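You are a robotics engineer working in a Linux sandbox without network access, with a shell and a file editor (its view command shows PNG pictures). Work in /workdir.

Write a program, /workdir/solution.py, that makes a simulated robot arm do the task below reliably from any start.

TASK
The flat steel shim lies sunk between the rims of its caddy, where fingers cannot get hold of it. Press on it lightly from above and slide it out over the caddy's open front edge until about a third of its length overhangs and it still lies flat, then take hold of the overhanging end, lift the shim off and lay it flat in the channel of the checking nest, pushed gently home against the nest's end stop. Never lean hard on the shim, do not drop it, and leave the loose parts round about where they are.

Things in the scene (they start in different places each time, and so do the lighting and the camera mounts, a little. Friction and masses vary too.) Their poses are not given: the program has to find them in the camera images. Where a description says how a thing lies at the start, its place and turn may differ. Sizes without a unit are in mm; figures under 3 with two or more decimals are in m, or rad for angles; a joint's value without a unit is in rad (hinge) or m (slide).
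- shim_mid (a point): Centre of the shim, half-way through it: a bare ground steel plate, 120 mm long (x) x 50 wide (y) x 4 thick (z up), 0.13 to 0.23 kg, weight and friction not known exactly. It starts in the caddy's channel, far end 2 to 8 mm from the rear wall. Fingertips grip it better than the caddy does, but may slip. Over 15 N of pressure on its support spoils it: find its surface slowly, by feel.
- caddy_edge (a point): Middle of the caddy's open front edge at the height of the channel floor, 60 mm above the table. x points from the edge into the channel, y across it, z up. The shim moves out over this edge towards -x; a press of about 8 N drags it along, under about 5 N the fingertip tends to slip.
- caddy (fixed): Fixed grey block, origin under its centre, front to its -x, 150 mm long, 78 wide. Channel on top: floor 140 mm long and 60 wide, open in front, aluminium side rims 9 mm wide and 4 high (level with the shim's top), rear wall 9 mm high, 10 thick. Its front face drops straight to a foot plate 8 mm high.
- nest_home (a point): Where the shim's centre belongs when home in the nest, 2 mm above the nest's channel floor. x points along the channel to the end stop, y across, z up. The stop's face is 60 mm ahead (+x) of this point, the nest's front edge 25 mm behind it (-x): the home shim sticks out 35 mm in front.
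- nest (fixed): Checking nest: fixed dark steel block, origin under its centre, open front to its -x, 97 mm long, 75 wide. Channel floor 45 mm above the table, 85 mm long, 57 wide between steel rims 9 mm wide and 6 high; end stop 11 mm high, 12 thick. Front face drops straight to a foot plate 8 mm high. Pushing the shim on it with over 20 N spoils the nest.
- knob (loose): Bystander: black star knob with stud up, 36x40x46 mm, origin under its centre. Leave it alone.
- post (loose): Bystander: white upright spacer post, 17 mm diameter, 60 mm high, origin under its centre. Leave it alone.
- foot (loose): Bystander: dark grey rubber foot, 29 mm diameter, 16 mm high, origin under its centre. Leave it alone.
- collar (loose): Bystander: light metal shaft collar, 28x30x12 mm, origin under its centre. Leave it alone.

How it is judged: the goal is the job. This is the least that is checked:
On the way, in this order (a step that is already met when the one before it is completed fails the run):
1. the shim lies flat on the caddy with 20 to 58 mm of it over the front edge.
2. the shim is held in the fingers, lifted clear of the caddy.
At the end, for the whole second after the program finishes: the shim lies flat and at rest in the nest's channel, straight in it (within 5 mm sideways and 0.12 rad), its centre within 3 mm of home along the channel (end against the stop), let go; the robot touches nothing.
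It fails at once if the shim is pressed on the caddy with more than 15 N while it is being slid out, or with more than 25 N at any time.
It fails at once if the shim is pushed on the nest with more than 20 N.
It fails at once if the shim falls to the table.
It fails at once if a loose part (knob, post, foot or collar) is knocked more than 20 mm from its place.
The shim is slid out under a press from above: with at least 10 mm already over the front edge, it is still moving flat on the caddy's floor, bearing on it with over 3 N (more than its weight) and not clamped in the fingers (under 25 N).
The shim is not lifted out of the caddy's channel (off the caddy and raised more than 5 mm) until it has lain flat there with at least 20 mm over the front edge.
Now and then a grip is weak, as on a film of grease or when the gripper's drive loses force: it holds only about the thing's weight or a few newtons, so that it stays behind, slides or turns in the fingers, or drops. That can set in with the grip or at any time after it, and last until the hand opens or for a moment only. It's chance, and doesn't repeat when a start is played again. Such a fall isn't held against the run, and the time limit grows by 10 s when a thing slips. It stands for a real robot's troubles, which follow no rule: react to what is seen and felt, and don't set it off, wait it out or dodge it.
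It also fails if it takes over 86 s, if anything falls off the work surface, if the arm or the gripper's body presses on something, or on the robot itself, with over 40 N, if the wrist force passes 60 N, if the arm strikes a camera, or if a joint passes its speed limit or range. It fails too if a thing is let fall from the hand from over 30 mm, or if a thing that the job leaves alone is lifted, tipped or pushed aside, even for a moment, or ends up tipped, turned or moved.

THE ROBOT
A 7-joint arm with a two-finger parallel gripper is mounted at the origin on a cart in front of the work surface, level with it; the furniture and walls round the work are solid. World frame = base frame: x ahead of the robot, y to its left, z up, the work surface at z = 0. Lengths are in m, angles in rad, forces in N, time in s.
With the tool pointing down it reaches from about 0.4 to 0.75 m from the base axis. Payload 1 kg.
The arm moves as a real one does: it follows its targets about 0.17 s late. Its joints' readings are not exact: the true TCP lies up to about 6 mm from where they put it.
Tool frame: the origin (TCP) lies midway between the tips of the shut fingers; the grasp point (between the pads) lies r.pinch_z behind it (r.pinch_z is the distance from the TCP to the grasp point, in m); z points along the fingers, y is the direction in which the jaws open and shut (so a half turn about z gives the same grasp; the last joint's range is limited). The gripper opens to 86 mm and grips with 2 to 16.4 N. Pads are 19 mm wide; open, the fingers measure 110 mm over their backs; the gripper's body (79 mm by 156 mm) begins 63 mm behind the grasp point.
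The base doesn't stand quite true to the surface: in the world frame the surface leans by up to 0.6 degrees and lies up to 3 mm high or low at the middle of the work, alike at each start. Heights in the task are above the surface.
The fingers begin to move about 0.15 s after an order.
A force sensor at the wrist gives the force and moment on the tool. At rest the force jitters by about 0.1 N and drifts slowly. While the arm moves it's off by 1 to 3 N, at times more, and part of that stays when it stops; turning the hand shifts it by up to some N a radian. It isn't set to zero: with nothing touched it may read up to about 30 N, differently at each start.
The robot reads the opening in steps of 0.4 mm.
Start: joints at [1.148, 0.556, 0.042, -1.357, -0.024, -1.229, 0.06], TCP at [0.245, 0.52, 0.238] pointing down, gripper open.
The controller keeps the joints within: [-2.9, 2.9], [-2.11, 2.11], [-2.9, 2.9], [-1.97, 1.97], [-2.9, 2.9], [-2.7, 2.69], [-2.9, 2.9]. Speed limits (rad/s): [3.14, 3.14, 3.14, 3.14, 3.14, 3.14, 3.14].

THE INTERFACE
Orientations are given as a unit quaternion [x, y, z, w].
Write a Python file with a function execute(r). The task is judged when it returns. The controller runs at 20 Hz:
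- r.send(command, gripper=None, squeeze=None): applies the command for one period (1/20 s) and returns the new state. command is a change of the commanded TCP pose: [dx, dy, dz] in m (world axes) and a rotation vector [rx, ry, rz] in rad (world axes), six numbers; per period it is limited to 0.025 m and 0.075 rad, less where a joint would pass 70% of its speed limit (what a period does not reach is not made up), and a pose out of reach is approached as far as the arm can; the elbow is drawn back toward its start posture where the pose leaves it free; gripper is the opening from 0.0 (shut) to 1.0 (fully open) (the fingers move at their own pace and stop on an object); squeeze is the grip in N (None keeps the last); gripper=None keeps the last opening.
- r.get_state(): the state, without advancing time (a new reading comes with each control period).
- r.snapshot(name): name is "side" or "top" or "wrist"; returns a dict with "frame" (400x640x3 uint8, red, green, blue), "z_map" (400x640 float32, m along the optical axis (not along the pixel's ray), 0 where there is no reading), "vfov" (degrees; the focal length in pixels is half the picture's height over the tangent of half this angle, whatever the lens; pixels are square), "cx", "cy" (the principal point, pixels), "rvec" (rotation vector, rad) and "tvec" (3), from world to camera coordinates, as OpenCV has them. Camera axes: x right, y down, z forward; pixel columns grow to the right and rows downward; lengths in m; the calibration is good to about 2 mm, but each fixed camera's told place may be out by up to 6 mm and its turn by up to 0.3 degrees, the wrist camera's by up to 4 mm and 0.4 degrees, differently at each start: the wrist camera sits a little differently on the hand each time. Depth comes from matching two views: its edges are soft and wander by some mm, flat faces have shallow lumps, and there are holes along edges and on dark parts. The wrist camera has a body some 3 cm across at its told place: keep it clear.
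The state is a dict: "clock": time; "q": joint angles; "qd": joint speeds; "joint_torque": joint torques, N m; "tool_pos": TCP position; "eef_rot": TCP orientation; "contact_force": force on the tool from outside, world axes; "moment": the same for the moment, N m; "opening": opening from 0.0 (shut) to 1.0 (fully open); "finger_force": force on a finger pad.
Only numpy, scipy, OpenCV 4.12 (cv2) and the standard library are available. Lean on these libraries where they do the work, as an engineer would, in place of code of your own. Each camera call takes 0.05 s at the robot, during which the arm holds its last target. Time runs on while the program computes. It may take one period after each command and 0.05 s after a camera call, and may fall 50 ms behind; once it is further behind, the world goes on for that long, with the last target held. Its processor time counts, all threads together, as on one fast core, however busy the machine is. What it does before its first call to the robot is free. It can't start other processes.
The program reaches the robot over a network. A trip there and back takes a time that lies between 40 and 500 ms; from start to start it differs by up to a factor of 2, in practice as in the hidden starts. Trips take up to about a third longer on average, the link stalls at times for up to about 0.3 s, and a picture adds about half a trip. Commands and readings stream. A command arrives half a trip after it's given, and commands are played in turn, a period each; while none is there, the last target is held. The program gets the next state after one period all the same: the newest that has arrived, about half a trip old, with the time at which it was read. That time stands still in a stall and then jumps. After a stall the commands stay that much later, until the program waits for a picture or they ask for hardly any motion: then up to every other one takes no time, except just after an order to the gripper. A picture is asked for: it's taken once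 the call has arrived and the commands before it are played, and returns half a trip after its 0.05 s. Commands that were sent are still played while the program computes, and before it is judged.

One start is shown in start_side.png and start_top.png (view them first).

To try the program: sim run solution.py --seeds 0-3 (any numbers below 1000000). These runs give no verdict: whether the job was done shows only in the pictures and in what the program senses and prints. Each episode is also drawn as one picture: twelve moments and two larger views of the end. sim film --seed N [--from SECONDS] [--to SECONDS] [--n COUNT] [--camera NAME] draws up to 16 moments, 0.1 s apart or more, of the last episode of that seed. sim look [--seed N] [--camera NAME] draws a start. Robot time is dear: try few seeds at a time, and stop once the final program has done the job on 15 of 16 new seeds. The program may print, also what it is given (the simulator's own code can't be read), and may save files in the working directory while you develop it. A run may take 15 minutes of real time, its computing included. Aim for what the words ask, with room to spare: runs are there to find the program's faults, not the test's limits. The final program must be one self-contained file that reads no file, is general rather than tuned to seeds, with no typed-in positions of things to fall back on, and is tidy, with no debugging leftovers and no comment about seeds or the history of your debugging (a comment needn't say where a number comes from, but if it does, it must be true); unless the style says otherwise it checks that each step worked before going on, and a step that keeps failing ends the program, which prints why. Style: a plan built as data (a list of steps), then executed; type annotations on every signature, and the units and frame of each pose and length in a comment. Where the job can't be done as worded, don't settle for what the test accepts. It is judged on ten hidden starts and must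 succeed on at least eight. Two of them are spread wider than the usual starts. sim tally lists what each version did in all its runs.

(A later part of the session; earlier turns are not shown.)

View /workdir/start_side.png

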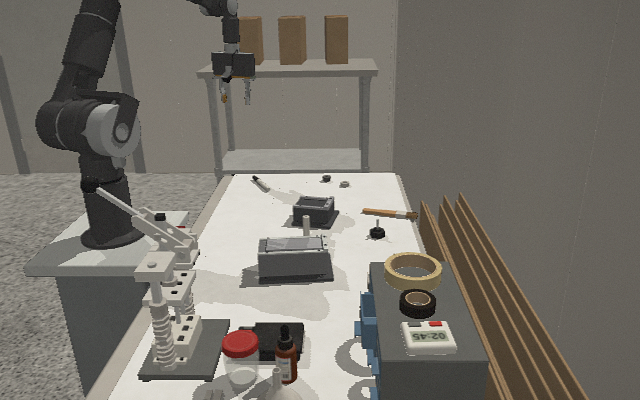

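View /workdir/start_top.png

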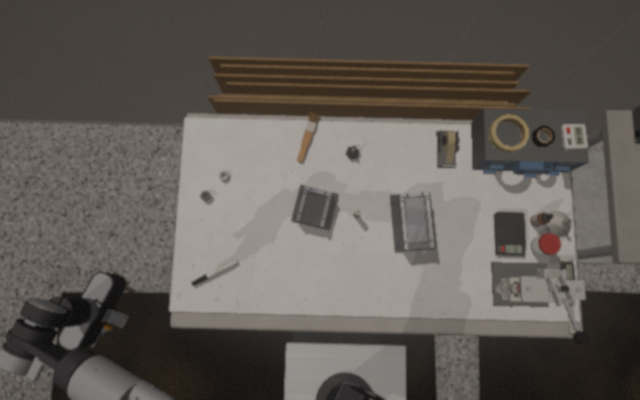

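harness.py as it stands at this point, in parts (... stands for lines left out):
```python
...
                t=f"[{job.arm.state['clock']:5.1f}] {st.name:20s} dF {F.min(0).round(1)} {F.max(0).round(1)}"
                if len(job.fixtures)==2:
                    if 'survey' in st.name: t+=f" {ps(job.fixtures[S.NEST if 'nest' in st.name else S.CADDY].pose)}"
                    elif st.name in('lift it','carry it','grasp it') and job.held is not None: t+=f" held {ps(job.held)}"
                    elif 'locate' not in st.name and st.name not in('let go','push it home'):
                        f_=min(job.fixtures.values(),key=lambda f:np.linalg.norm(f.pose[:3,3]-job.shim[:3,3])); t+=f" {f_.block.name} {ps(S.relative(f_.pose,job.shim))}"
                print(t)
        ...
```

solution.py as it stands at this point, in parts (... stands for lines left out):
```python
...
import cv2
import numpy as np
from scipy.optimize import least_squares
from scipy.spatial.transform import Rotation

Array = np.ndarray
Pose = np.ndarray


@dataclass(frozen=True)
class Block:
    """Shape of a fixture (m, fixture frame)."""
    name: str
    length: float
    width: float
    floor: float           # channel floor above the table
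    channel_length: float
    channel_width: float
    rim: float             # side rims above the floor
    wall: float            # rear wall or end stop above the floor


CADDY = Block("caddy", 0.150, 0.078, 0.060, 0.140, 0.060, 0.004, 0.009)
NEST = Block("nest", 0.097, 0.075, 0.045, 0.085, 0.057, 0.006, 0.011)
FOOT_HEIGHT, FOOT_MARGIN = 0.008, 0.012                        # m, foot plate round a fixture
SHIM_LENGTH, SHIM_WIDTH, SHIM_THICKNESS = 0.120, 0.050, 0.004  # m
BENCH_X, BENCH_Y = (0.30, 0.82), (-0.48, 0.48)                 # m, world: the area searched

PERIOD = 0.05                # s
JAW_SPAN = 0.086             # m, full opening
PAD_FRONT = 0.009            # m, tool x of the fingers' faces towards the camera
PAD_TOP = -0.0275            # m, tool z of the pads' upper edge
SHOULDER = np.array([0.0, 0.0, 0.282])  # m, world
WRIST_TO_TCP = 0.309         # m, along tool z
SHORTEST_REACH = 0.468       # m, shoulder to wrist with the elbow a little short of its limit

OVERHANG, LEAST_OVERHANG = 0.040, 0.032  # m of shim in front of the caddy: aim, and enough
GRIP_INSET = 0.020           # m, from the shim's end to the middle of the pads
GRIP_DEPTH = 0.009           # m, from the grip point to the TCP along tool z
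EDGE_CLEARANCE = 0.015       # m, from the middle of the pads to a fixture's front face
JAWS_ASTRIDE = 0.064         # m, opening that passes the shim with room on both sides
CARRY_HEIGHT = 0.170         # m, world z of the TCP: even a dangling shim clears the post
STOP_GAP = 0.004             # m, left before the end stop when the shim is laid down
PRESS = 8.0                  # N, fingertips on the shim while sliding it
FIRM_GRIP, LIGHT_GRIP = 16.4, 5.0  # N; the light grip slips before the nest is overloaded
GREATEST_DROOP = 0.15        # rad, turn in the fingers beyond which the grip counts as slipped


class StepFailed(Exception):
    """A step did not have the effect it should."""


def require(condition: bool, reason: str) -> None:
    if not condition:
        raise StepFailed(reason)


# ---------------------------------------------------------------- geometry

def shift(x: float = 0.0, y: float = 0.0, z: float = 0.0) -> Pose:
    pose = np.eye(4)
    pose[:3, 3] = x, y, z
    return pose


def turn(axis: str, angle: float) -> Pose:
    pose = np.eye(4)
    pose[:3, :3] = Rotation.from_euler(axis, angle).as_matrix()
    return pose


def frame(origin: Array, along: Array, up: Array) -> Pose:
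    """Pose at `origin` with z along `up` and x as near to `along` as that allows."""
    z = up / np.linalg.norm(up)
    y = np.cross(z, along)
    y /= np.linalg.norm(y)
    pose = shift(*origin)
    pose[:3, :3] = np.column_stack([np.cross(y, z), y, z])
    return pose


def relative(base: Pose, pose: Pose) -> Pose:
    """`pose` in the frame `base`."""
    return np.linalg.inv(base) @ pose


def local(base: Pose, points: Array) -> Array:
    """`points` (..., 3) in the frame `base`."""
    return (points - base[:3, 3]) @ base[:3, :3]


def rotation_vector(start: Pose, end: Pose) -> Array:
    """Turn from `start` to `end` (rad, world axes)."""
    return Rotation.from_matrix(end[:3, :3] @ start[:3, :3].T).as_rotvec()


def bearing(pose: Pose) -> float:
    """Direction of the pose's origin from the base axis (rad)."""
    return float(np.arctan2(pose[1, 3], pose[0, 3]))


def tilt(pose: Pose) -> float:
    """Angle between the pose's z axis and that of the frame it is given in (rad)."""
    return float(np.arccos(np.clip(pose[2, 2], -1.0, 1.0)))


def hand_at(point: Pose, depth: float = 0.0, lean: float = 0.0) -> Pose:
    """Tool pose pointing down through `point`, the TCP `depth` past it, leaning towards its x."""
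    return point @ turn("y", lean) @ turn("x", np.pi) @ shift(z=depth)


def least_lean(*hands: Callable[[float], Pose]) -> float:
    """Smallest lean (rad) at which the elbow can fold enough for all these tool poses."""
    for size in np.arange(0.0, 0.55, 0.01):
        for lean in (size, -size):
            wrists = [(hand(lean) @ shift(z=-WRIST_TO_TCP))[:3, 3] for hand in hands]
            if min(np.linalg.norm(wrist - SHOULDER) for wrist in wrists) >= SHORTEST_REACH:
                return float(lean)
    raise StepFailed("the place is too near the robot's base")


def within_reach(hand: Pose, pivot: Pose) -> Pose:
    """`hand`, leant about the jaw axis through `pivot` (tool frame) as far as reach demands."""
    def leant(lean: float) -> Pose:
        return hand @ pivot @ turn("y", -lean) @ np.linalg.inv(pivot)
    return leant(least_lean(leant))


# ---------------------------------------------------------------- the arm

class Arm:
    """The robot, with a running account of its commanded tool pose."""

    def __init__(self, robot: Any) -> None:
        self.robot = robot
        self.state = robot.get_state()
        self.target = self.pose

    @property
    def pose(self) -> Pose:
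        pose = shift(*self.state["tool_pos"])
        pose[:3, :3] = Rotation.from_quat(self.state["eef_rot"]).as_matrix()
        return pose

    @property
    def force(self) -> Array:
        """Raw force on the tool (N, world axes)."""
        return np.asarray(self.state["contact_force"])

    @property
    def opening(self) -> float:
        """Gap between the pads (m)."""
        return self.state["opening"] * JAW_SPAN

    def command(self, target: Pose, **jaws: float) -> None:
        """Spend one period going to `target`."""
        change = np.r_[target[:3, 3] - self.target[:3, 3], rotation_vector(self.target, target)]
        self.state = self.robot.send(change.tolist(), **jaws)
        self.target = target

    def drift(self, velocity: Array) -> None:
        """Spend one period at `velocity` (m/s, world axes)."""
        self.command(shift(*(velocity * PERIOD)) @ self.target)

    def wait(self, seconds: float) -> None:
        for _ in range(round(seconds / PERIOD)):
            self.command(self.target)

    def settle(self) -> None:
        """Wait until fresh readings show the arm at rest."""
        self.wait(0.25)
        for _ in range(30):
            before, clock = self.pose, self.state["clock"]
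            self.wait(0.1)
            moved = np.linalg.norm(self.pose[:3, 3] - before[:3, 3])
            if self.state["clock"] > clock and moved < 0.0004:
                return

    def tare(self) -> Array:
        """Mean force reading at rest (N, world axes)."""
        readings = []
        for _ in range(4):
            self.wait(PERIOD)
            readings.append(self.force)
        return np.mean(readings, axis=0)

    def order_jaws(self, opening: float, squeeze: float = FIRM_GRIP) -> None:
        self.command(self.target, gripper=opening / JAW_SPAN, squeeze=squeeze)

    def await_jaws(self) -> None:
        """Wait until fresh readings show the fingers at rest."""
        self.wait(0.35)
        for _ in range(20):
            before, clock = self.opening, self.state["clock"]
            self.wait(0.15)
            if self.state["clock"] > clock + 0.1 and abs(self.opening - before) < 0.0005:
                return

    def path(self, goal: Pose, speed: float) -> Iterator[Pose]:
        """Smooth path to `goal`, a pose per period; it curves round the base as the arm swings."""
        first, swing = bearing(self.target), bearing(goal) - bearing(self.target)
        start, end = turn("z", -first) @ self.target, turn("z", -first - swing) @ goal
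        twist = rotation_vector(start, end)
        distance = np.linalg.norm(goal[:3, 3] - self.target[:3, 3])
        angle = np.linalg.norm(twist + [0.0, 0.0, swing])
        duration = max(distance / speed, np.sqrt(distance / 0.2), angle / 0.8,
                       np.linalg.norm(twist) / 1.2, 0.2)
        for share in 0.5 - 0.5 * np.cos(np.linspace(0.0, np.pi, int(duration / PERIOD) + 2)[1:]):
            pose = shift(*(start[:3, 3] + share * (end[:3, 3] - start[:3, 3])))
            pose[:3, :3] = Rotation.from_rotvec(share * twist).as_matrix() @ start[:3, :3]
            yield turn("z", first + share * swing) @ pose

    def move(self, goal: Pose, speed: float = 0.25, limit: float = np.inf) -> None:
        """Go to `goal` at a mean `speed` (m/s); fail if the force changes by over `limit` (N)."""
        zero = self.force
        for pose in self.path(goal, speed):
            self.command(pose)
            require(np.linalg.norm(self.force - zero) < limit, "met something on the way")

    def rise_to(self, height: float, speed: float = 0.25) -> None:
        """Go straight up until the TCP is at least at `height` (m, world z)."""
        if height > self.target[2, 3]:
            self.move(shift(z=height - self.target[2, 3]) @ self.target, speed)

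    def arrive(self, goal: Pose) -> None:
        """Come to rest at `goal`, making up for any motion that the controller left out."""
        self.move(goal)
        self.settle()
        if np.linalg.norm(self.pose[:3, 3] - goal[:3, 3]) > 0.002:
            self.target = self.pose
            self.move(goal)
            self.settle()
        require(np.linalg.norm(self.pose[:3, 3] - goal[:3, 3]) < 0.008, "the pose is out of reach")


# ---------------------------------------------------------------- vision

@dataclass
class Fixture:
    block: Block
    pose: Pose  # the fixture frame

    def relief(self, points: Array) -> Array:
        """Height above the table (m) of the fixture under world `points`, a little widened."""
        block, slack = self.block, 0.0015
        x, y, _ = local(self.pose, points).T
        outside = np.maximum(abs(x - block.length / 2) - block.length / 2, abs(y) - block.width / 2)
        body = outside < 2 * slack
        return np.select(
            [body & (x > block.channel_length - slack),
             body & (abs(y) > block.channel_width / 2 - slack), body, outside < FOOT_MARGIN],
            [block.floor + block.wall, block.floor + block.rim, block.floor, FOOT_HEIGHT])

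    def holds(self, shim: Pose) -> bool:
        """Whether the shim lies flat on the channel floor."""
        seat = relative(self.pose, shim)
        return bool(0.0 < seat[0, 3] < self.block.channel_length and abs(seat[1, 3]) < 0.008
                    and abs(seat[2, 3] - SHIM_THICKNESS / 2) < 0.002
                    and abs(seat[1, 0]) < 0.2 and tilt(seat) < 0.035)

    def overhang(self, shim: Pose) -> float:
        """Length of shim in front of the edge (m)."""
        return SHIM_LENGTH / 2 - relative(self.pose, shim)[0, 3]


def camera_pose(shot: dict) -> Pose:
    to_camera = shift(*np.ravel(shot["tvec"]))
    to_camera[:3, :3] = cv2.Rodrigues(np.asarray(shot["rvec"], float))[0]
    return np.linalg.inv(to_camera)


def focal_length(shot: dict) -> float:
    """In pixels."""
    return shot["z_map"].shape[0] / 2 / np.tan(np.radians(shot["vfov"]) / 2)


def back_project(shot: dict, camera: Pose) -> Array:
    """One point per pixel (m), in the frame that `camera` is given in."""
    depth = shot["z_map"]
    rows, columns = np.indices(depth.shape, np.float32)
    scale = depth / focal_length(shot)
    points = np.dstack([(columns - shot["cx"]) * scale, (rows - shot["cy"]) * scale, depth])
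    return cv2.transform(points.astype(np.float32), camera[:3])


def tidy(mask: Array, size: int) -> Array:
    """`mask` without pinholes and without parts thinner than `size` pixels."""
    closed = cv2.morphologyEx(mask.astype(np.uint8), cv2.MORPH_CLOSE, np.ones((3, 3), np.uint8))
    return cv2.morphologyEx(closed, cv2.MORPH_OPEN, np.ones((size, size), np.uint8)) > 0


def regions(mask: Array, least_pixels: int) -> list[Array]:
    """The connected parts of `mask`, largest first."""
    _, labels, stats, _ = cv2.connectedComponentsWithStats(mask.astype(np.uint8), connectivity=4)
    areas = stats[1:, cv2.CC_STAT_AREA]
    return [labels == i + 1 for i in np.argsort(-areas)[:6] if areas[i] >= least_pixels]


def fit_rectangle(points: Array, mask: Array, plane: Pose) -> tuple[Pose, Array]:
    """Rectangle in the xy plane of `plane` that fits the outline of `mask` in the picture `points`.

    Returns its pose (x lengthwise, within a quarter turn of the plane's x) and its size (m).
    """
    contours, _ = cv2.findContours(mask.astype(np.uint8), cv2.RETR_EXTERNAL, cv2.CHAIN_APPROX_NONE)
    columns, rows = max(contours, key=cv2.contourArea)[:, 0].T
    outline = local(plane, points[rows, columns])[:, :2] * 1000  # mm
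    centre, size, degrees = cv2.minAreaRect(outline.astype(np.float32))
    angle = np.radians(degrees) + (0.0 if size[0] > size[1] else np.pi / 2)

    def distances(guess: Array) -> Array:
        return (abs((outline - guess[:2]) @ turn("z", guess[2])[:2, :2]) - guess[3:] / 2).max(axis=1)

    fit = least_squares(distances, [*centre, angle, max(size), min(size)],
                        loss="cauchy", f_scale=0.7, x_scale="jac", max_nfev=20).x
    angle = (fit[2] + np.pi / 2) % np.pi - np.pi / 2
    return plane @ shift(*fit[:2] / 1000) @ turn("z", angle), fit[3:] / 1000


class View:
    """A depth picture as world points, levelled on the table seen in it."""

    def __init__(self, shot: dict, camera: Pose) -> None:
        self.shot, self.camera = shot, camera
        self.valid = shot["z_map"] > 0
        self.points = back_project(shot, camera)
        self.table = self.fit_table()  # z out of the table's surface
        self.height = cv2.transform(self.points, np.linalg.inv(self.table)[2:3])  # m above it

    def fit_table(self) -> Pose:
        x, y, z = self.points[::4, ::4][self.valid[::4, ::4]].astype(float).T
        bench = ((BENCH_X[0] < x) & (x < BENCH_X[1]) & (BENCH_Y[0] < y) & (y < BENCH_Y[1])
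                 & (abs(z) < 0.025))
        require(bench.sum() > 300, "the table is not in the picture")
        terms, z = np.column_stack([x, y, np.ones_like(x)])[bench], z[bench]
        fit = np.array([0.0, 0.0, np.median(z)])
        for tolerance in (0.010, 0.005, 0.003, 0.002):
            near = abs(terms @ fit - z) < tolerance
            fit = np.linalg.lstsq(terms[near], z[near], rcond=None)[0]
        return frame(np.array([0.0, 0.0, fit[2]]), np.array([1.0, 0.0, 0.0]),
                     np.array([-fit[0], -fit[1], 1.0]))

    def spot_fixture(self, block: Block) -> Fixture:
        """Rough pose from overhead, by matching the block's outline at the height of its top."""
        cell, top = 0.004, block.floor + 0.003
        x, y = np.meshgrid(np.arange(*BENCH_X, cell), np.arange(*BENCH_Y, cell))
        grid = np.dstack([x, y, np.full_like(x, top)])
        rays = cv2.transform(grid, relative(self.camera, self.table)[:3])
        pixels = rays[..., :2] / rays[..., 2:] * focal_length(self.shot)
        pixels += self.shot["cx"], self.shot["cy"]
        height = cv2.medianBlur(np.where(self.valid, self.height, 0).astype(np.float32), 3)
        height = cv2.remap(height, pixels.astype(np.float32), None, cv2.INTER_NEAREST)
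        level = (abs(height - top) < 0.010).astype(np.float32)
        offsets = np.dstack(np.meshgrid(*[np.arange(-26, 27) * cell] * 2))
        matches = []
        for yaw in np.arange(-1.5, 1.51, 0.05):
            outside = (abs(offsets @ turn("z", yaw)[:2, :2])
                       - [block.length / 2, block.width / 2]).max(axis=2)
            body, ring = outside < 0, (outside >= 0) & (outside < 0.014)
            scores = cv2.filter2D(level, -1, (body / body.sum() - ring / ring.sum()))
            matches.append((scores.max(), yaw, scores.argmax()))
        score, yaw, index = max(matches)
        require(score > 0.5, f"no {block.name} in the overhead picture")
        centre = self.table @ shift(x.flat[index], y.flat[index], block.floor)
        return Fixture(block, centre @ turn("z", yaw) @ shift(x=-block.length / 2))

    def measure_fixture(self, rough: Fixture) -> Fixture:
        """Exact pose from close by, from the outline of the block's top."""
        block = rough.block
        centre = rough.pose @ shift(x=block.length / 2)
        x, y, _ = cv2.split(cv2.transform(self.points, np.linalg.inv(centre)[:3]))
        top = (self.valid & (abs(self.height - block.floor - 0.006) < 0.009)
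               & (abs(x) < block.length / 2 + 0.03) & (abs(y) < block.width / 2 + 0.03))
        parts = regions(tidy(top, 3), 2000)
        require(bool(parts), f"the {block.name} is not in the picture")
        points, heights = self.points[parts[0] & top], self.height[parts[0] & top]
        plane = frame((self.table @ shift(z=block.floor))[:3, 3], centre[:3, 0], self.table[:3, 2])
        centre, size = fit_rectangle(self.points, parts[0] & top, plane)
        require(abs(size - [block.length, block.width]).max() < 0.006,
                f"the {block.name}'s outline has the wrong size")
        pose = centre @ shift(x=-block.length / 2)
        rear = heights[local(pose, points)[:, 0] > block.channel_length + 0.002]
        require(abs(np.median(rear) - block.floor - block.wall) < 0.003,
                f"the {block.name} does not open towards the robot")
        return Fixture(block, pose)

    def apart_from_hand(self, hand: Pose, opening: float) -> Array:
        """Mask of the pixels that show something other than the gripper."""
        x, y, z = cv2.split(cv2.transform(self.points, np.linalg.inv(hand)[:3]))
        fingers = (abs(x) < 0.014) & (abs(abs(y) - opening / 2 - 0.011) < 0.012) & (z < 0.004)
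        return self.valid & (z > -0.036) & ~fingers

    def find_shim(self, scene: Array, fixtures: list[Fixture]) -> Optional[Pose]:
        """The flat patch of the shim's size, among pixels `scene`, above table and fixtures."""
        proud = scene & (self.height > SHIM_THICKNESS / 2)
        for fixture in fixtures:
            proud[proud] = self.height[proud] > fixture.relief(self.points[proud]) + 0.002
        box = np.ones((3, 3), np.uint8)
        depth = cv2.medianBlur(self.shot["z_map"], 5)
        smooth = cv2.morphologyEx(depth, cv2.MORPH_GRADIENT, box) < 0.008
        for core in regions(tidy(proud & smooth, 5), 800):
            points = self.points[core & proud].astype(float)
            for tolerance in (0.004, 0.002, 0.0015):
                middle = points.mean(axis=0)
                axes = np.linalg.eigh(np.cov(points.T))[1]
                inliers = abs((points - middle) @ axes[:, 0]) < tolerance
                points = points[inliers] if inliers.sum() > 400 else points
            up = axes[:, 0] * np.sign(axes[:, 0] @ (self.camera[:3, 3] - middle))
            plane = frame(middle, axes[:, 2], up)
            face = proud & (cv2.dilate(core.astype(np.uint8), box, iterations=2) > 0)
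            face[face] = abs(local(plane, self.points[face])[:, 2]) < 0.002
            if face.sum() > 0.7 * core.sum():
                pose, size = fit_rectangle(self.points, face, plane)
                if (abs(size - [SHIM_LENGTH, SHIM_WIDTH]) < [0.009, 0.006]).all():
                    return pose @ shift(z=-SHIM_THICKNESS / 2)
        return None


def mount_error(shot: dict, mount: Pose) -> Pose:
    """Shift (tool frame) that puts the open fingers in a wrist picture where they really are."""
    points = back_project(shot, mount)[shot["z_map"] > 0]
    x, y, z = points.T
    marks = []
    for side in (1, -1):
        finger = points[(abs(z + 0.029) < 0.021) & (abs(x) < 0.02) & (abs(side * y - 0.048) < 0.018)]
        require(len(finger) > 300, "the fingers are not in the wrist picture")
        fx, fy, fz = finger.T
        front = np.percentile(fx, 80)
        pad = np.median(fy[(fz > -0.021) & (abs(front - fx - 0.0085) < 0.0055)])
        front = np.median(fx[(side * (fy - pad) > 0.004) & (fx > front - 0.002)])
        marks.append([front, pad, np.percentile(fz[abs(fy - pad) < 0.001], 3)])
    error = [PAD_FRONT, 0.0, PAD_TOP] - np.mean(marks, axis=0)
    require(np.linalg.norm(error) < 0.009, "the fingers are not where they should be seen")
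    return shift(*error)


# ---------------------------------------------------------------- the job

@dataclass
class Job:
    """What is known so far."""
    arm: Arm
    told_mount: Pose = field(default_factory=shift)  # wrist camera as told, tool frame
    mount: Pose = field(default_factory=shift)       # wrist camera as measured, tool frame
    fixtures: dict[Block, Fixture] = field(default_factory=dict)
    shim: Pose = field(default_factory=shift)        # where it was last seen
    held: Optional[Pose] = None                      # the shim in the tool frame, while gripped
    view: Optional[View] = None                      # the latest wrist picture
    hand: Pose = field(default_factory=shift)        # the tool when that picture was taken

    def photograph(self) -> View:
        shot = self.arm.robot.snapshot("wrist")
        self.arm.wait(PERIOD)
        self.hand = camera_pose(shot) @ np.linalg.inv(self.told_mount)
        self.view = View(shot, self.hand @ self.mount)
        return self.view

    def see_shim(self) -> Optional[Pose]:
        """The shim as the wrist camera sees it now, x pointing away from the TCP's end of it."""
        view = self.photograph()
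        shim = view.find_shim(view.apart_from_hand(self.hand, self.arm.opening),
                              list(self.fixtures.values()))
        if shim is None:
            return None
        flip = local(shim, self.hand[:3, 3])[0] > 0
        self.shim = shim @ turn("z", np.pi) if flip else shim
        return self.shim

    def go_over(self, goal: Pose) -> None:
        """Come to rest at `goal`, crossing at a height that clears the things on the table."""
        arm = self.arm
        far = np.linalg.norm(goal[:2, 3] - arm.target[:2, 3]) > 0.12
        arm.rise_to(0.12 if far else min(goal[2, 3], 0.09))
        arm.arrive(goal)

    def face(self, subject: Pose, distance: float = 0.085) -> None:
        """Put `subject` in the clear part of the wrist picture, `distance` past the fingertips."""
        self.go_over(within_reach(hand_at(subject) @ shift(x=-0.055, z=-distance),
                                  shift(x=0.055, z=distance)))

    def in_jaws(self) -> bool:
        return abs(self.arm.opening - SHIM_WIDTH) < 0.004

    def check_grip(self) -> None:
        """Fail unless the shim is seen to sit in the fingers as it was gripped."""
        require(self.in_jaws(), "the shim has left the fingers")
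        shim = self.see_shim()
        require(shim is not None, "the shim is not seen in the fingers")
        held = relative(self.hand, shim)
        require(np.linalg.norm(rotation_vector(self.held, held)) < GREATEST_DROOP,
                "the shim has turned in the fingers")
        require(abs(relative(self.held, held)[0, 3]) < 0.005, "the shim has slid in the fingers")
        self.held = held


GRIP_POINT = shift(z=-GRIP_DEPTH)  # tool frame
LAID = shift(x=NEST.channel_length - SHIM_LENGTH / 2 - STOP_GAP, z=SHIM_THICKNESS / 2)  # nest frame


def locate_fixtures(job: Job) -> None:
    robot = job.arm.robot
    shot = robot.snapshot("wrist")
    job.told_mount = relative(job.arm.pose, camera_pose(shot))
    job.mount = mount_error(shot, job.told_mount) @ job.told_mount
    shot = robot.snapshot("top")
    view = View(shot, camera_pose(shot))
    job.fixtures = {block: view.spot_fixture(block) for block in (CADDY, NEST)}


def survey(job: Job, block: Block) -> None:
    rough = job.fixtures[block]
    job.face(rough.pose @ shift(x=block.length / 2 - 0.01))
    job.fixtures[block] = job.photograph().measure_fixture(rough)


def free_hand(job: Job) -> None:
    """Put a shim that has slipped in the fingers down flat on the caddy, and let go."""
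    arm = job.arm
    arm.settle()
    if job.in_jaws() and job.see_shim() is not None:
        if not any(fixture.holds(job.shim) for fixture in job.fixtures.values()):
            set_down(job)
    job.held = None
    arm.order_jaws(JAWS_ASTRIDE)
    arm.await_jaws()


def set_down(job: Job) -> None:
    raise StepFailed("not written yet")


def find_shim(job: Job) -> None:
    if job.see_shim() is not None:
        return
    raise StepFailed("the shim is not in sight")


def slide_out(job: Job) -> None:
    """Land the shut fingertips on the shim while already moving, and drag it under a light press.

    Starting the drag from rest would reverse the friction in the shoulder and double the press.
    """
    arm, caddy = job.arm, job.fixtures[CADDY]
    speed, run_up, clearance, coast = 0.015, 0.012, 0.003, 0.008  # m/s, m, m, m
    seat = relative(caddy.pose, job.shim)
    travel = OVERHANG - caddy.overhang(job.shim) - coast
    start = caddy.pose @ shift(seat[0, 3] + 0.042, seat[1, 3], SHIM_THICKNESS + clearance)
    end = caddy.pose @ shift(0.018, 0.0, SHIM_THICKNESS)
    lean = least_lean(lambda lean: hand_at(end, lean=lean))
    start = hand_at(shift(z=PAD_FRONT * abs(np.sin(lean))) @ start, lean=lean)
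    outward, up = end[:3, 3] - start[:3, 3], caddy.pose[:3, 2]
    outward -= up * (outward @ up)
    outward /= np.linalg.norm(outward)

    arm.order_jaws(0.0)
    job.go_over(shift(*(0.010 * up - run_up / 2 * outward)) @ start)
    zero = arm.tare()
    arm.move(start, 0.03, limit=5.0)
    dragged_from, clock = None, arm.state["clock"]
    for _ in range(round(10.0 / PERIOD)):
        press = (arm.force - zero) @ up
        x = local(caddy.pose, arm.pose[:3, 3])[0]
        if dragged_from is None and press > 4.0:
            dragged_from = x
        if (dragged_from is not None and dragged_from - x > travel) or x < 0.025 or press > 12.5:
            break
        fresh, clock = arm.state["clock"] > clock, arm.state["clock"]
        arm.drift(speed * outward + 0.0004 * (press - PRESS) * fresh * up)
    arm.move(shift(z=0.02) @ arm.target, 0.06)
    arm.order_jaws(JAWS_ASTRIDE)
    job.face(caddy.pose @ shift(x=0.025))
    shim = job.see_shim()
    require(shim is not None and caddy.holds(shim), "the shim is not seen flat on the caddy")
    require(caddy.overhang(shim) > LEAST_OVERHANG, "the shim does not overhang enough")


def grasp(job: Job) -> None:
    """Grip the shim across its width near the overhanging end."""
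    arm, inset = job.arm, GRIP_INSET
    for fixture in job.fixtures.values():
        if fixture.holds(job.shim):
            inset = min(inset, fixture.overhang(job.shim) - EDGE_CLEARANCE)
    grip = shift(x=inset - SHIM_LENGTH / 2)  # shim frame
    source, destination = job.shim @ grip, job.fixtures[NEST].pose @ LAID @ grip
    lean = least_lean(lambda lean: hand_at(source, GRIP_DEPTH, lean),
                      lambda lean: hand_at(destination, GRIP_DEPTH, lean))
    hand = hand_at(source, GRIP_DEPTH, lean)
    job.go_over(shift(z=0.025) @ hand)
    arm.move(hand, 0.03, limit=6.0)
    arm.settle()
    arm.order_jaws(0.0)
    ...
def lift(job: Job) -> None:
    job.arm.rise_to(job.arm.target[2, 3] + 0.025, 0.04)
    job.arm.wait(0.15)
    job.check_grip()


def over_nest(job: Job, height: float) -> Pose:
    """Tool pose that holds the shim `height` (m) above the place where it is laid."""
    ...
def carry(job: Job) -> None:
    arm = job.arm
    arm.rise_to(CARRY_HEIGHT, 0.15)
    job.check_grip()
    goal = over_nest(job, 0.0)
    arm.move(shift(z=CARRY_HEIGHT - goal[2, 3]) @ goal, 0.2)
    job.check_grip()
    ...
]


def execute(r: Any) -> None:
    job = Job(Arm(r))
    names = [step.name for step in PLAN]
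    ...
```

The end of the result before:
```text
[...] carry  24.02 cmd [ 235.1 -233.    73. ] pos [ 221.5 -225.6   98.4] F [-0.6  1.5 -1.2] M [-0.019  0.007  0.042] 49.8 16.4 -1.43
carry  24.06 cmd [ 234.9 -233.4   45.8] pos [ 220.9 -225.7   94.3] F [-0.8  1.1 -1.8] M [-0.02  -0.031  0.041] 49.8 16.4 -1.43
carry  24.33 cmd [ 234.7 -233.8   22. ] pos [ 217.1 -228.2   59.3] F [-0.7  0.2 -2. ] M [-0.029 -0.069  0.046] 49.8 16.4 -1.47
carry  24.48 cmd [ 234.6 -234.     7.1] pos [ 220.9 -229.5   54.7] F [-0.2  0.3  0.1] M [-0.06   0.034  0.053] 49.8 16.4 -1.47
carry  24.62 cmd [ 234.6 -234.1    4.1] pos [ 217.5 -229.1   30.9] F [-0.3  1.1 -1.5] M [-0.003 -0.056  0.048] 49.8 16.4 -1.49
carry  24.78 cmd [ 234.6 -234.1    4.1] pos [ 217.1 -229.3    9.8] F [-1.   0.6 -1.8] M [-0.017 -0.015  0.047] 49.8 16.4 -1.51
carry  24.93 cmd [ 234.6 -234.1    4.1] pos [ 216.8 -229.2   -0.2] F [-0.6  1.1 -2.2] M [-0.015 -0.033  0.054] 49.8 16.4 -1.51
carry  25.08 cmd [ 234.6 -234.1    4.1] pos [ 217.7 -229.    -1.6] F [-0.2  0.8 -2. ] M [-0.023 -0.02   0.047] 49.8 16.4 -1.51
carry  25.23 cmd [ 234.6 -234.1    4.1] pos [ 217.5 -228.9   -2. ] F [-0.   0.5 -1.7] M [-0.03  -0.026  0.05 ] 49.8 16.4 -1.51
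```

```bash
cd /workdir; python3 - <<'E'
s=open('solution.py').read()
def rep(a,b):
    global s
    assert s.count(a)==1,a
    s=s.replace(a,b)
def between(a,b,new):
    global s
    i=s.index(a); j=s.index(b,i); s=s[:i]+new+s[j:]
between("OVERHANG, LEAST","\n\nclass StepFailed",'''OVERHANG, LEAST_OVERHANG = 0.043, 0.038  # m of shim in front of the caddy: aim, and enough
HOME_OVERHANG = SHIM_LENGTH - NEST.channel_length  # m in front of the nest when home
CARRY_INSET = 0.029          # m, shim's end to the middle of the pads: far in, for a short lever
PUSH_INSET = 0.016           # m, the same for pushing home: the fingers stay clear of the nest
GRIP_DEPTH = 0.009           # m, from the grip point to the TCP along tool z
EDGE_CLEARANCE = 0.0135      # m, from the middle of the pads to a fixture's front face
JAWS_ASTRIDE = 0.064         # m, opening that passes the shim with room on both sides
CARRY_HEIGHT = 0.170         # m, world z of the TCP: even a dangling shim clears the post
PRESS = 8.0                  # N, fingertips on the shim while sliding it
FIRM_GRIP, LIGHT_GRIP = 16.4, 8.0  # N; the light grip slips before the nest is overloaded
NOSE_DOWN = 0.02             # rad, so that the far end lands first and yields in the fingers
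GREATEST_DROOP = 0.35        # rad below level, beyond which the shim is not carried further
STEEPEST_LANDING = 0.92      # rad below level at which a floor can still push the shim flat
''')
rep('''def tilt(pose''','''def heading(hand: Pose) -> float:
    """Turn of a tool pose about the vertical (rad), zero with its x pointing away from the base."""
    jaw_axis = (turn("z", -bearing(hand)) @ hand)[:2, 1]
    return float(np.arctan2(jaw_axis[0], -jaw_axis[1]))


def droop(shim: Pose) -> float:
    """Angle by which the shim's far end points below level (rad)."""
    return float(np.arctan2(-shim[2, 0], shim[2, 2]))


def tilt(pose''')
between("        first, swing = bearing","    def move(",'''        ends = self.target, goal
        bearings = [bearing(end) for end in ends]
        yaws = [bearing(end) + heading(end) for end in ends]
        places = [(turn("z", -angle) @ end)[:3, 3] for angle, end in zip(bearings, ends)]
        leans = [(turn("z", -angle) @ end)[:3, :3] for angle, end in zip(yaws, ends)]
        distance = np.linalg.norm(goal[:3, 3] - self.target[:3, 3])
        duration = max(distance / speed, np.sqrt(distance / 0.2), 0.2,
                       np.hypot(np.ptp(yaws), tilt(relative(*ends)) * 1.5) / 0.8,
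                       abs(heading(goal) - heading(self.target)) / 1.1)
        shares = 0.5 - 0.5 * np.cos(np.linspace(0.0, np.pi, int(duration / PERIOD) + 2)[1:])
        for share, lean in zip(shares, Slerp([0, 1], Rotation.from_matrix(leans))(shares)):
            pose = turn("z", np.interp(share, [0, 1], bearings)) @ shift(
                *(places[0] + share * (places[1] - places[0])))
            pose[:3, :3] = turn("z", np.interp(share, [0, 1], yaws))[:3, :3] @ lean.as_matrix()
            yield pose

''')
rep("import Rotation","import Rotation, Slerp")
rep('''    def overhang(self''','''    def lies_under(self, point: Array) -> bool:
        """Whether the world `point` is over the middle of the channel."""
        x, y, _ = local(self.pose, point)
        return bool(0.005 < x < self.block.channel_length and abs(y) < 0.010)

    def overhang(self''')
rep('''    def find_shim(self, scene''','''    def room_for_fingers(self, hand: Pose, scene: Array) -> bool:
        """Whether nothing among pixels `scene` stands where the fingers come down to `hand`."""
        x, y, z = local(hand, self.points[scene & (self.height > 0.005)]).T
        return ((abs(x) < 0.013) & (abs(abs(y) - JAWS_ASTRIDE / 2 - 0.007) < 0.010)
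                & (z < 0.002)).sum() < 15

    def find_shim(self, scene''')
between("@dataclass\nclass Job","def execute",'''@dataclass
class Job:
    """What is known so far."""
    arm: Arm
    told_mount: Pose = field(default_factory=shift)  # wrist camera as told, tool frame
    mount: Pose = field(default_factory=shift)       # wrist camera as measured, tool frame
    fixtures: dict[Block, Fixture] = field(default_factory=dict)
    shim: Pose = field(default_factory=shift)        # where it was last seen
    held: Pose = field(default_factory=shift)        # the same in the tool frame
    view: Optional[View] = None                      # the latest wrist picture
    scene: Optional[Array] = None                    # its pixels that do not show the gripper

    def photograph(self) -> Pose:
        """Take a wrist picture; returns the tool's pose at that moment."""
        shot = self.arm.robot.snapshot("wrist")
        self.arm.wait(PERIOD)
        hand = camera_pose(shot) @ np.linalg.inv(self.told_mount)
        self.view = View(shot, hand @ self.mount)
        self.scene = self.view.apart_from_hand(hand, self.arm.opening)
        return hand

    def see_shim(self) -> bool:
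        """Look for the shim from where the hand is, and note its pose if it is in sight."""
        hand = self.photograph()
        shim = self.view.find_shim(self.scene, list(self.fixtures.values()))
        if shim is None:
            return False
        self.shim = shim
        support = self.support()
        near_end = (support.pose @ shift(x=-SHIM_LENGTH) if support else hand)[:3, 3]
        if local(shim, near_end)[0] > 0:
            self.shim = shim @ turn("z", np.pi)
        self.held = relative(hand, self.shim)
        return True

    def support(self) -> Optional[Fixture]:
        """The fixture in whose channel the shim was last seen lying flat, if any."""
        return next((one for one in self.fixtures.values() if one.holds(self.shim)), None)

    def lies_in(self, block: Block) -> bool:
        return self.fixtures[block].holds(self.shim)

    def far_end(self) -> Array:
        """Middle of the shim's free end as last seen (m, world)."""
        return (self.shim @ shift(x=SHIM_LENGTH / 2))[:3, 3]

    def free_length(self) -> float:
        """Length of the held shim from the grip point to its far end (m)."""
        return SHIM_LENGTH / 2 - local(self.held, np.array([0.0, 0.0, -GRIP_DEPTH]))[0]

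    def in_jaws(self) -> bool:
        return abs(self.arm.opening - SHIM_WIDTH) < 0.004

    def check_grip(self) -> None:
        """Fail unless the shim is felt and seen to be in the fingers, and near level."""
        require(self.in_jaws(), "the shim has left the fingers")
        require(self.see_shim(), "the shim is not seen in the fingers")
        require(abs(droop(self.shim)) < GREATEST_DROOP, "the shim has turned in the fingers")

    def go_over(self, goal: Pose) -> None:
        """Bring the empty hand to rest at `goal`, crossing above the things on the table."""
        arm = self.arm
        far = np.linalg.norm(goal[:2, 3] - arm.target[:2, 3]) > 0.12
        arm.rise_to(0.11 if far else min(goal[2, 3], 0.08))
        if goal[2, 3] < 0.07:
            arm.move(shift(z=0.08 - goal[2, 3]) @ goal)
        arm.arrive(goal)

    def face(self, subject: Pose, distance: float = 0.085) -> None:
        """Put `subject` in the clear part of the wrist picture, `distance` past the fingertips."""
        self.go_over(within_reach(hand_at(subject) @ shift(x=-0.055, z=-distance),
                                  shift(x=0.055, z=distance)))


class Landing:
    """The way down for the held shim, level or drooping, until it lies flat in a fixture."""

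    def __init__(self, job: Job, fixture: Fixture) -> None:
        self.fixture, self.length = fixture, job.free_length()
        grip = job.held @ shift(x=SHIM_LENGTH / 2 - self.length)  # tool frame
        self.end_x = min(-EDGE_CLEARANCE, fixture.block.channel_length - 0.004 - self.length)
        place = fixture.pose @ shift(x=self.end_x, z=SHIM_THICKNESS / 2)
        pitch = max(NOSE_DOWN, droop(turn("x", np.pi) @ job.held))
        self.hand = within_reach(place @ turn("y", pitch) @ np.linalg.inv(grip), shift(*grip[:3, 3]))
        self.droop = droop(self.hand @ job.held)

    def offset(self, inward: float, height: float) -> Pose:
        """The final tool pose, moved `inward` along the channel and up by `height` (m)."""
        return shift(*self.fixture.pose[:3, :3] @ [inward, 0.0, height]) @ self.hand

    def at(self, height: float) -> Pose:
        """Tool pose at `height` (m) on the arc that keeps the far end over its final place."""
        rise = min(max(height, 0.0), self.length * np.sin(min(self.droop, STEEPEST_LANDING)))
        return self.offset(self.length - np.sqrt(self.length ** 2 - rise ** 2), height)

    def height_of(self, hand: Pose) -> float:
        """Height of a tool pose above the final one (m)."""
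        return float((hand[:3, 3] - self.hand[:3, 3]) @ self.fixture.pose[:3, 2])

    def descend(self, arm: Arm) -> None:
        """Go down from the present height, ever more slowly, until the floor is felt."""
        height = self.height_of(arm.target)
        arm.move(self.at(height), 0.05)
        arm.settle()
        zero = arm.tare()
        while height > -0.004:
            load = (arm.force - zero) @ self.fixture.pose[:3, 2]
            left = self.height_of(arm.pose)
            if left < -0.001 or (left < 0.002 and load > 1.0):
                break
            require(load < 7.0, "the shim met something on the way down")
            height -= np.clip(0.9 * height, 0.003, 0.025) * PERIOD
            arm.command(self.at(height))
        arm.wait(0.15)


def locate_fixtures(job: Job) -> None:
    """Calibrate the wrist camera on the fingers, and spot both fixtures from overhead."""
    robot = job.arm.robot
    shot = robot.snapshot("wrist")
    job.told_mount = relative(job.arm.pose, camera_pose(shot))
    job.mount = mount_error(shot, job.told_mount) @ job.told_mount
    shot = robot.snapshot("top")
    view = View(shot, camera_pose(shot))
    job.fixtures = {block: view.spot_fixture(block) for block in (CADDY, NEST)}


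def survey(job: Job, block: Block) -> None:
    rough = job.fixtures[block]
    job.face(rough.pose @ shift(x=block.length / 2 - 0.01))
    job.photograph()
    job.fixtures[block] = job.view.measure_fixture(rough)


def set_down(job: Job) -> None:
    """Lay a shim that has turned in the fingers flat again, in the channel under it or the nest."""
    arm = job.arm
    arm.settle()
    if not (job.in_jaws() and job.see_shim()) or job.support():
        return
    for fixture in job.fixtures.values():
        if fixture.lies_under(job.far_end()) and droop(job.shim) < STEEPEST_LANDING + 0.15:
            Landing(job, fixture).descend(arm)
            return
    if job.view.table[:3, 2] @ (job.shim[:3, 3] - job.view.table[:3, 3]) < 0.02:
        return
    # It dangles: draw it forwards across the end stop, which swings it up to a slant.
    landing = Landing(job, job.fixtures[NEST])
    behind = NEST.length + 0.012 - landing.end_x - landing.length * min(np.cos(landing.droop), 0.0)
    height = NEST.wall + landing.length * np.sin(STEEPEST_LANDING) - SHIM_THICKNESS
    arm.rise_to(CARRY_HEIGHT, 0.1)
    arm.move(landing.offset(behind, CARRY_HEIGHT - landing.hand[2, 3]), 0.15)
    require(job.in_jaws(), "the shim has left the fingers")
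    arm.move(landing.offset(behind, height), 0.05, limit=7.0)
    arm.move(landing.at(height), 0.04, limit=9.0)
    require(job.in_jaws(), "the shim has left the fingers")
    landing.descend(arm)


def open_jaws(job: Job) -> None:
    job.arm.order_jaws(JAWS_ASTRIDE)
    job.arm.await_jaws()
    require(job.arm.opening > SHIM_WIDTH + 0.008, "the fingers did not open")


def find_shim(job: Job) -> None:
    """Look from here, then over the fixtures and the table, nearest to its last place first."""
    if job.see_shim():
        return
    hand, table = job.arm.pose, job.view.table
    sides = [fixture.pose[1, 3] for fixture in job.fixtures.values()]
    spots = [(hand[0, 3] + ahead, hand[1, 3]) for ahead in (0.02, -0.07, 0.12)]
    spots += [(x, y) for y in sorted(sides, key=lambda y: abs(y - hand[1, 3]))
              for x in (0.42, 0.54, 0.66)]
    for x, y in spots:
        job.face(table @ shift(np.clip(x, 0.38, 0.72), y), 0.17)
        if job.see_shim():
            return
    raise StepFailed("the shim is nowhere to be seen")


def slide_out(job: Job) -> None:
    """Land the shut fingertips on the shim while already moving, and drag it under a light press.

    Starting the drag from rest would reverse the friction in the shoulder and double the press.
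    """
    arm, caddy = job.arm, job.fixtures[CADDY]
    speed = 0.015  # m/s along the channel
    coast = 0.006  # m that the shim still travels after the order to lift off
    seat = relative(caddy.pose, job.shim)
    travel = OVERHANG - caddy.overhang(job.shim) - coast
    start = caddy.pose @ shift(seat[0, 3] + 0.042, seat[1, 3] / 2, SHIM_THICKNESS + 0.003)
    end = caddy.pose @ shift(0.018, 0.0, SHIM_THICKNESS)
    lean = least_lean(lambda lean: hand_at(end, lean=lean))
    start = hand_at(shift(z=PAD_FRONT * abs(np.sin(lean))) @ start, lean=lean)
    outward, up = end[:3, 3] - start[:3, 3], caddy.pose[:3, 2]
    outward -= up * (outward @ up)
    outward /= np.linalg.norm(outward)

    arm.order_jaws(0.0)
    job.go_over(shift(*(0.008 * up - 0.008 * outward)) @ start)
    zero = arm.tare()
    arm.move(start, 0.02, limit=5.0)
    dragged_from, clock = None, arm.state["clock"]
    for _ in range(round(10.0 / PERIOD)):
        press = (arm.force - zero) @ up
        x = local(caddy.pose, arm.pose[:3, 3])[0]
        if dragged_from is None and press > 5.5:
            dragged_from = x
        if (dragged_from is not None and dragged_from - x > travel) or x < 0.025 or press > 12.0:
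            break
        fresh, clock = arm.state["clock"] > clock, arm.state["clock"]
        arm.drift(speed * outward + 0.0004 * (press - PRESS) * fresh * up)
    arm.move(shift(z=0.02) @ arm.target, 0.06)
    arm.order_jaws(JAWS_ASTRIDE)
    job.face(caddy.pose @ shift(x=0.025))
    require(job.see_shim() and job.lies_in(CADDY), "the shim is not seen flat on the caddy")
    require(caddy.overhang(job.shim) > LEAST_OVERHANG, "the shim does not overhang enough")


def close_on(job: Job, hand: Pose, squeeze: float) -> None:
    """Bring the open fingers astride the shim at `hand`, and close them."""
    arm = job.arm
    if np.linalg.norm(local(hand, arm.target[:3, 3]) / [0.03, 0.005, 0.008]) > 1.0:
        job.go_over(shift(z=0.025) @ hand)
    arm.move(hand, 0.025, limit=6.0)
    arm.settle()
    arm.order_jaws(0.0, squeeze)
    arm.await_jaws()
    require(job.in_jaws(), "the fingers did not close on the shim")


def grasp_overhang(job: Job) -> None:
    """Grip the overhanging end across its width, leaning as both fixtures need for reach."""
    caddy, nest = job.fixtures[CADDY], job.fixtures[NEST]
    inset = min(CARRY_INSET, caddy.overhang(job.shim) - EDGE_CLEARANCE)
    source = job.shim @ shift(x=inset - SHIM_LENGTH / 2)
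    destination = nest.pose @ shift(x=-EDGE_CLEARANCE)
    lean = least_lean(lambda lean: hand_at(source, GRIP_DEPTH, lean),
                      lambda lean: hand_at(destination, GRIP_DEPTH, lean))
    close_on(job, hand_at(source, GRIP_DEPTH, lean), FIRM_GRIP)


def grasp_stray(job: Job) -> None:
    """Grip a shim that has fallen, at an end that has room for the fingers."""
    arm, view = job.arm, job.view
    options = []
    for shim in (job.shim, job.shim @ turn("z", np.pi)):
        for inset in (CARRY_INSET, 0.022, 0.015):
            grip = shim @ shift(x=inset - SHIM_LENGTH / 2)
            depth = min(GRIP_DEPTH, local(view.table, grip[:3, 3])[2])
            hand = hand_at(grip, depth)
            if abs(heading(hand)) < 2.75 and view.room_for_fingers(hand, job.scene):
                leant = within_reach(hand, shift(z=-depth))
                cost = 10 * tilt(relative(hand, leant)) + 0.3 * abs(heading(hand)) - 100 * inset
                options.append((cost, depth, leant))
    require(bool(options) and tilt(job.shim) < 0.7, "the fingers cannot get at the fallen shim")
    _, depth, hand = min(options, key=lambda option: option[0])
    job.go_over(shift(z=0.012) @ hand)
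    if depth < GRIP_DEPTH:
        zero = arm.tare()
        while (arm.force - zero)[2] < 1.5 and arm.target[2, 3] > hand[2, 3] - 0.004:
            arm.drift(np.array([0.0, 0.0, -0.004]))
        hand = shift(z=arm.pose[2, 3] - hand[2, 3]) @ hand
    close_on(job, hand, FIRM_GRIP)


def lift(job: Job) -> None:
    """Raise the shim gently, and see that its far end has come along."""
    before = job.shim[2, 3] - SHIM_LENGTH / 2 * abs(job.shim[2, 0])
    job.arm.rise_to(job.arm.target[2, 3] + 0.022, 0.02)
    require(job.in_jaws() and job.see_shim(), "the shim has stayed behind")
    require(job.far_end()[2] > before + 0.004, "the shim's far end has stayed behind")


def carry(job: Job) -> None:
    """Take the shim over the nest, looking at it after each leg."""
    arm, nest = job.arm, job.fixtures[NEST]
    arm.rise_to(CARRY_HEIGHT, 0.1)
    require(job.in_jaws() and job.see_shim(), "the shim has left the fingers")
    landing = Landing(job, nest)
    require(landing.droop < GREATEST_DROOP + abs(np.pi - tilt(landing.hand)),
            "the shim has turned in the fingers")
    arm.move(landing.at(CARRY_HEIGHT - landing.hand[2, 3]), 0.17)
    arm.move(landing.at(0.085), 0.06)
    job.check_grip()
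    landing = Landing(job, nest)
    arm.move(landing.at(0.014 + landing.length * np.sin(landing.droop)), 0.07, limit=7.0)
    job.check_grip()


def lay(job: Job) -> None:
    Landing(job, job.fixtures[NEST]).descend(job.arm)
    open_jaws(job)
    require(job.see_shim() and job.lies_in(NEST), "the shim does not lie flat in the nest")


def push_home(job: Job) -> None:
    """Hold the shim lightly by its very end and push it along until the stop is felt."""
    arm, nest = job.arm, job.fixtures[NEST]
    gap = nest.overhang(job.shim) - HOME_OVERHANG
    grip = job.shim @ shift(x=PUSH_INSET - SHIM_LENGTH / 2)
    close_on(job, within_reach(hand_at(grip, GRIP_DEPTH), shift(z=-GRIP_DEPTH)), LIGHT_GRIP)
    zero, start, inward = arm.tare(), arm.pose[:3, 3], nest.pose[:3, 0]
    for _ in range(round((gap + 0.015) / 0.005 / PERIOD)):
        push, travel = (zero - arm.force) @ inward, (arm.pose[:3, 3] - start) @ inward
        if push > (2.5 if travel > gap - 0.001 else 6.0) or travel > gap + 0.002:
            break
        arm.drift(0.005 * inward)
    arm.wait(0.15)
    require((arm.pose[:3, 3] - start) @ inward > gap - 0.002, "the shim stuck short of the stop")


def inspect(job: Job) -> None:
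    """Withdraw, and see that the shim lies flat against the stop."""
    nest = job.fixtures[NEST]
    job.face(nest.pose @ shift(x=0.025))
    require(job.see_shim() and job.lies_in(NEST), "the shim does not lie flat in the nest")
    gap = nest.overhang(job.shim) - HOME_OVERHANG
    require(gap < 0.0018, f"the shim lies {gap * 1000:.1f} mm short of the stop")


@dataclass(frozen=True)
class Step:
    name: str
    action: Callable[[Job], None]    # raises StepFailed when its check fails
    resume_at: Optional[str] = None  # the step to go on from then; by default the same one
    needed: Callable[[Job], bool] = lambda job: True
    tries: int = 3


PLAN = [
    Step("locate the fixtures", locate_fixtures),
    Step("survey the nest", lambda job: survey(job, NEST)),
    Step("survey the caddy", lambda job: survey(job, CADDY)),
    Step("set it down", set_down, needed=Job.in_jaws),
    Step("free the hand", open_jaws, needed=lambda job: job.arm.opening < SHIM_WIDTH + 0.008),
    Step("find the shim", find_shim, tries=2),
    Step("slide it out", slide_out, "set it down", lambda job: (
        job.lies_in(CADDY) and job.fixtures[CADDY].overhang(job.shim) <= LEAST_OVERHANG)),
    Step("grasp the overhang", grasp_overhang, "set it down", lambda job: job.lies_in(CADDY)),
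    Step("grasp it where it fell", grasp_stray, "set it down", lambda job: not job.support()),
    Step("lift it", lift, "set it down", lambda job: not job.lies_in(NEST)),
    Step("carry it", carry, "set it down", lambda job: not job.lies_in(NEST)),
    Step("lay it in the nest", lay, "set it down", Job.in_jaws),
    Step("push it home", push_home, "set it down"),
    Step("let go", open_jaws),
    Step("inspect", inspect, "set it down"),
]


''')
rep('''    require(job.in_jaws() and job.see_shim(), "the shim has left the fingers")
    landing = Landing(job, nest)
    require(landing.droop < GREATEST_DROOP + abs(np.pi - tilt(landing.hand)),
            "the shim has turned in the fingers")
''','''    job.check_grip()
    landing = Landing(job, nest)
''')
rep('''is felt and seen to be in the fingers, and near level."""''','''is felt and seen to be in the fingers, about square to them."""''')
rep('''require(abs(droop(self.shim)) < GREATEST_DROOP, "the shim has turned in the fingers")''','''require(self.sag() < GREATEST_DROOP, "the shim has turned in the fingers")''')
rep('''    def in_jaws(self''','''    def sag(self) -> float:
        """Angle (rad) by which the held shim would droop with the hand pointing straight down."""
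        return droop(turn("x", np.pi) @ self.held)

    def in_jaws(self''')
rep('''droop(turn("x", np.pi) @ job.held))''','''job.sag())''')
rep("# rad below level, beyond which the shim is not carried further","# rad, sag in the fingers beyond which the grip counts as slipped")
open('solution.py','w').write(s)
h=open('harness.py').read()
h=h.replace("('lift it','carry it','grasp it')","('lift it','carry it')").replace("('let go','push it home')","('let go','push it home','free the hand','grasp the overhang')")
open('harness.py','w').write(h)
E
sim run harness.py --seeds 1-3
```

```text
seed 1: ran (39.79 s, 0.14 s of it while the program computed)
  peaks (forces smoothed over 0.04 s; joint_speed as a share of its limit): {'wrist_N': 8.48, 'joint_speed': 0.3}
  printed:
    [  0.0] locate the fixtures  dF [0 0 0] [0 0 0]
    [  3.6] survey the nest      dF [-1.6 -0.5 -1.4] [0.9 1.9 2.7] [415.4, 213.3, 48.4, 0.5, -0.5, -3.4]
    [  6.0] survey the caddy     dF [-1.7 -1.7 -1.3] [2.4 1.3 1.3] [541.1, -173.8, 62.6, 0.0, -0.5, 15.2]
    [  6.2] find the shim        dF [0. 0. 0.] [0. 0. 0.] caddy [71.1, 1.7, 2.0, -0.0, 0.0, -0.7]
    [ 17.5] slide it out         dF [-1.4 -2.  -1.3] [4.1 1.4 7.8] caddy [20.1, 0.3, 2.1, -0.0, 0.0, -0.7]
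    [ 21.1] grasp the overhang   dF [-0.7 -0.6 -0.5] [1.4 0.6 1.9]
    [ 22.5] lift it              dF [-1.2 -1.  -2.7] [0.5 0.1 0.1] held [32.7, 0.1, -10.8, -180.0, 2.1, -0.0]
    [ 28.2] carry it             dF [-0.9 -2.3 -1.7] [1.6 0.9 1. ] held [32.6, 0.1, -10.8, -180.0, 2.1, -0.0]
    [ 32.7] lay it in the nest   dF [-0.8 -0.3 -0.1] [0.1 0.5 2.6] nest [19.7, 0.1, 2.0, 0.0, -0.0, 0.0]
    [ 36.1] push it home         dF [-2.3 -0.5 -1.5] [1.3 0.9 1.3]
    [ 36.8] let go               dF [-0.7 -1.4 -1.6] [3.9 0.4 0.2]
    [ 38.4] inspect              dF [-0.4 -0.1 -1.4] [1.3 1.7 1.2] nest [24.4, 1.2, 2.0, -0.0, -0.0, 0.1]
    38.4 s: the shim is home in the nest.
    /workdir/d/r236588.pkl
seed 2: ran (38.61 s, 0.17 s of it while the program computed)
  peaks (forces smoothed over 0.04 s; joint_speed as a share of its limit): {'wrist_N': 10.04, 'joint_speed': 0.21}
  printed:
    [  0.0] locate the fixtures  dF [0 0 0] [0 0 0]
    [  4.8] survey the nest      dF [-1.9 -1.2 -2. ] [1.2 1.3 1.8] [500.5, -49.2, 47.8, 0.1, -0.6, -16.3]
    [  6.8] survey the caddy     dF [-2.  -2.3 -1.6] [0.7 1.  0.9] [491.1, 191.4, 63.4, 0.3, -0.5, -14.7]
    [  7.0] find the shim        dF [0. 0. 0.] [0. 0. 0.] caddy [75.2, 0.2, 2.1, 0.1, -0.0, -0.0]
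    [ 16.6] slide it out         dF [-2.7 -1.7 -1.2] [3.3 1.1 8.2] caddy [13.8, 3.3, 2.3, 0.0, 0.1, 0.2]
    [ 19.8] grasp the overhang   dF [-1.1 -0.5 -1.4] [0.8 1.4 0.9]
    [ 21.1] lift it              dF [-0.3 -0.6 -1.8] [0.5 0.6 0. ] held [30.1, -0.0, -8.8, 180.0, -0.4, 0.0]
    [ 26.0] carry it             dF [-1.3 -1.3 -1.1] [1.  0.7 1.5] held [30.1, 0.0, -8.8, 180.0, -0.4, 0.1]
    [ 30.6] lay it in the nest   dF [-0.4 -0.7 -0.4] [0.5 0.  1.6] nest [16.9, 0.2, 2.3, -0.0, 0.0, 0.0]
    [ 35.1] push it home         dF [-6.8 -0.7 -1.9] [1.1 0.6 5.3]
    [ 35.6] let go               dF [-0.3 -1.4 -6.2] [8.6 0.2 0.6]
    [ 37.2] inspect              dF [-0.6 -0.9 -1.2] [1.2 1.  1.3] nest [24.3, -1.0, 2.2, 0.0, 0.0, -0.2]
    37.2 s: the shim is home in the nest.
    /workdir/d/r236615.pkl
seed 3: ran (36.8 s, 0.18 s of it while the program computed)
  peaks (forces smoothed over 0.04 s; joint_speed as a share of its limit): {'wrist_N': 8.59, 'joint_speed': 0.28}
  printed:
    [  0.0] locate the fixtures  dF [0 0 0] [0 0 0]
    [  4.1] survey the nest      dF [-1.5 -2.  -1.5] [1.7 1.6 2.1] [476.0, 150.9, 48.3, 0.6, -0.4, -12.1]
    [  6.1] survey the caddy     dF [-1.3 -2.3 -2.1] [0.9 1.5 1.2] [519.1, -130.2, 62.4, 0.3, -0.5, 2.3]
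    [  6.3] find the shim        dF [0. 0. 0.] [0. 0. 0.] caddy [72.1, -0.3, 2.0, -0.0, -0.0, -0.2]
    [ 15.5] slide it out         dF [-1.4 -1.3 -1.6] [3.8 0.6 8.1] caddy [18.4, -0.4, 2.2, -0.0, 0.0, -0.2]
    [ 18.6] grasp the overhang   dF [-1.7 -0.8 -1.3] [0.6 0.8 1.1]
    [ 19.9] lift it              dF [-1.2 -0.4 -2.5] [0.5 0.3 0.1] held [30.8, 0.1, -8.6, 180.0, -0.7, 0.2]
    [ 24.8] carry it             dF [-1.8 -1.1 -1.2] [1.  1.7 1.3] held [30.9, 0.2, -8.5, 180.0, -0.7, 0.2]
    [ 29.5] lay it in the nest   dF [-1.6 -0.7 -0.3] [0.6 0.2 7.5] nest [18.1, -0.1, 2.1, 0.0, 0.0, 0.0]
    [ 33.1] push it home         dF [-6.2 -1.3 -2.1] [0.9 1.1 4.6]
    [ 33.8] let go               dF [-0.2 -2.6 -5.3] [8.1 0.2 0. ]
    [ 35.4] inspect              dF [-0.2 -1.  -1.3] [0.9 0.2 1.3] nest [24.4, -0.4, 2.0, 0.0, 0.0, 0.0]
    35.4 s: the shim is home in the nest.
    /workdir/d/r236576.pkl
seed 1 drawn, picture: /workdir/pics/film_25_1.png
seed 2 drawn, picture: /workdir/pics/film_25_2.png
seed 3 drawn, picture: /workdir/pics/film_25_3.png
3 run
```

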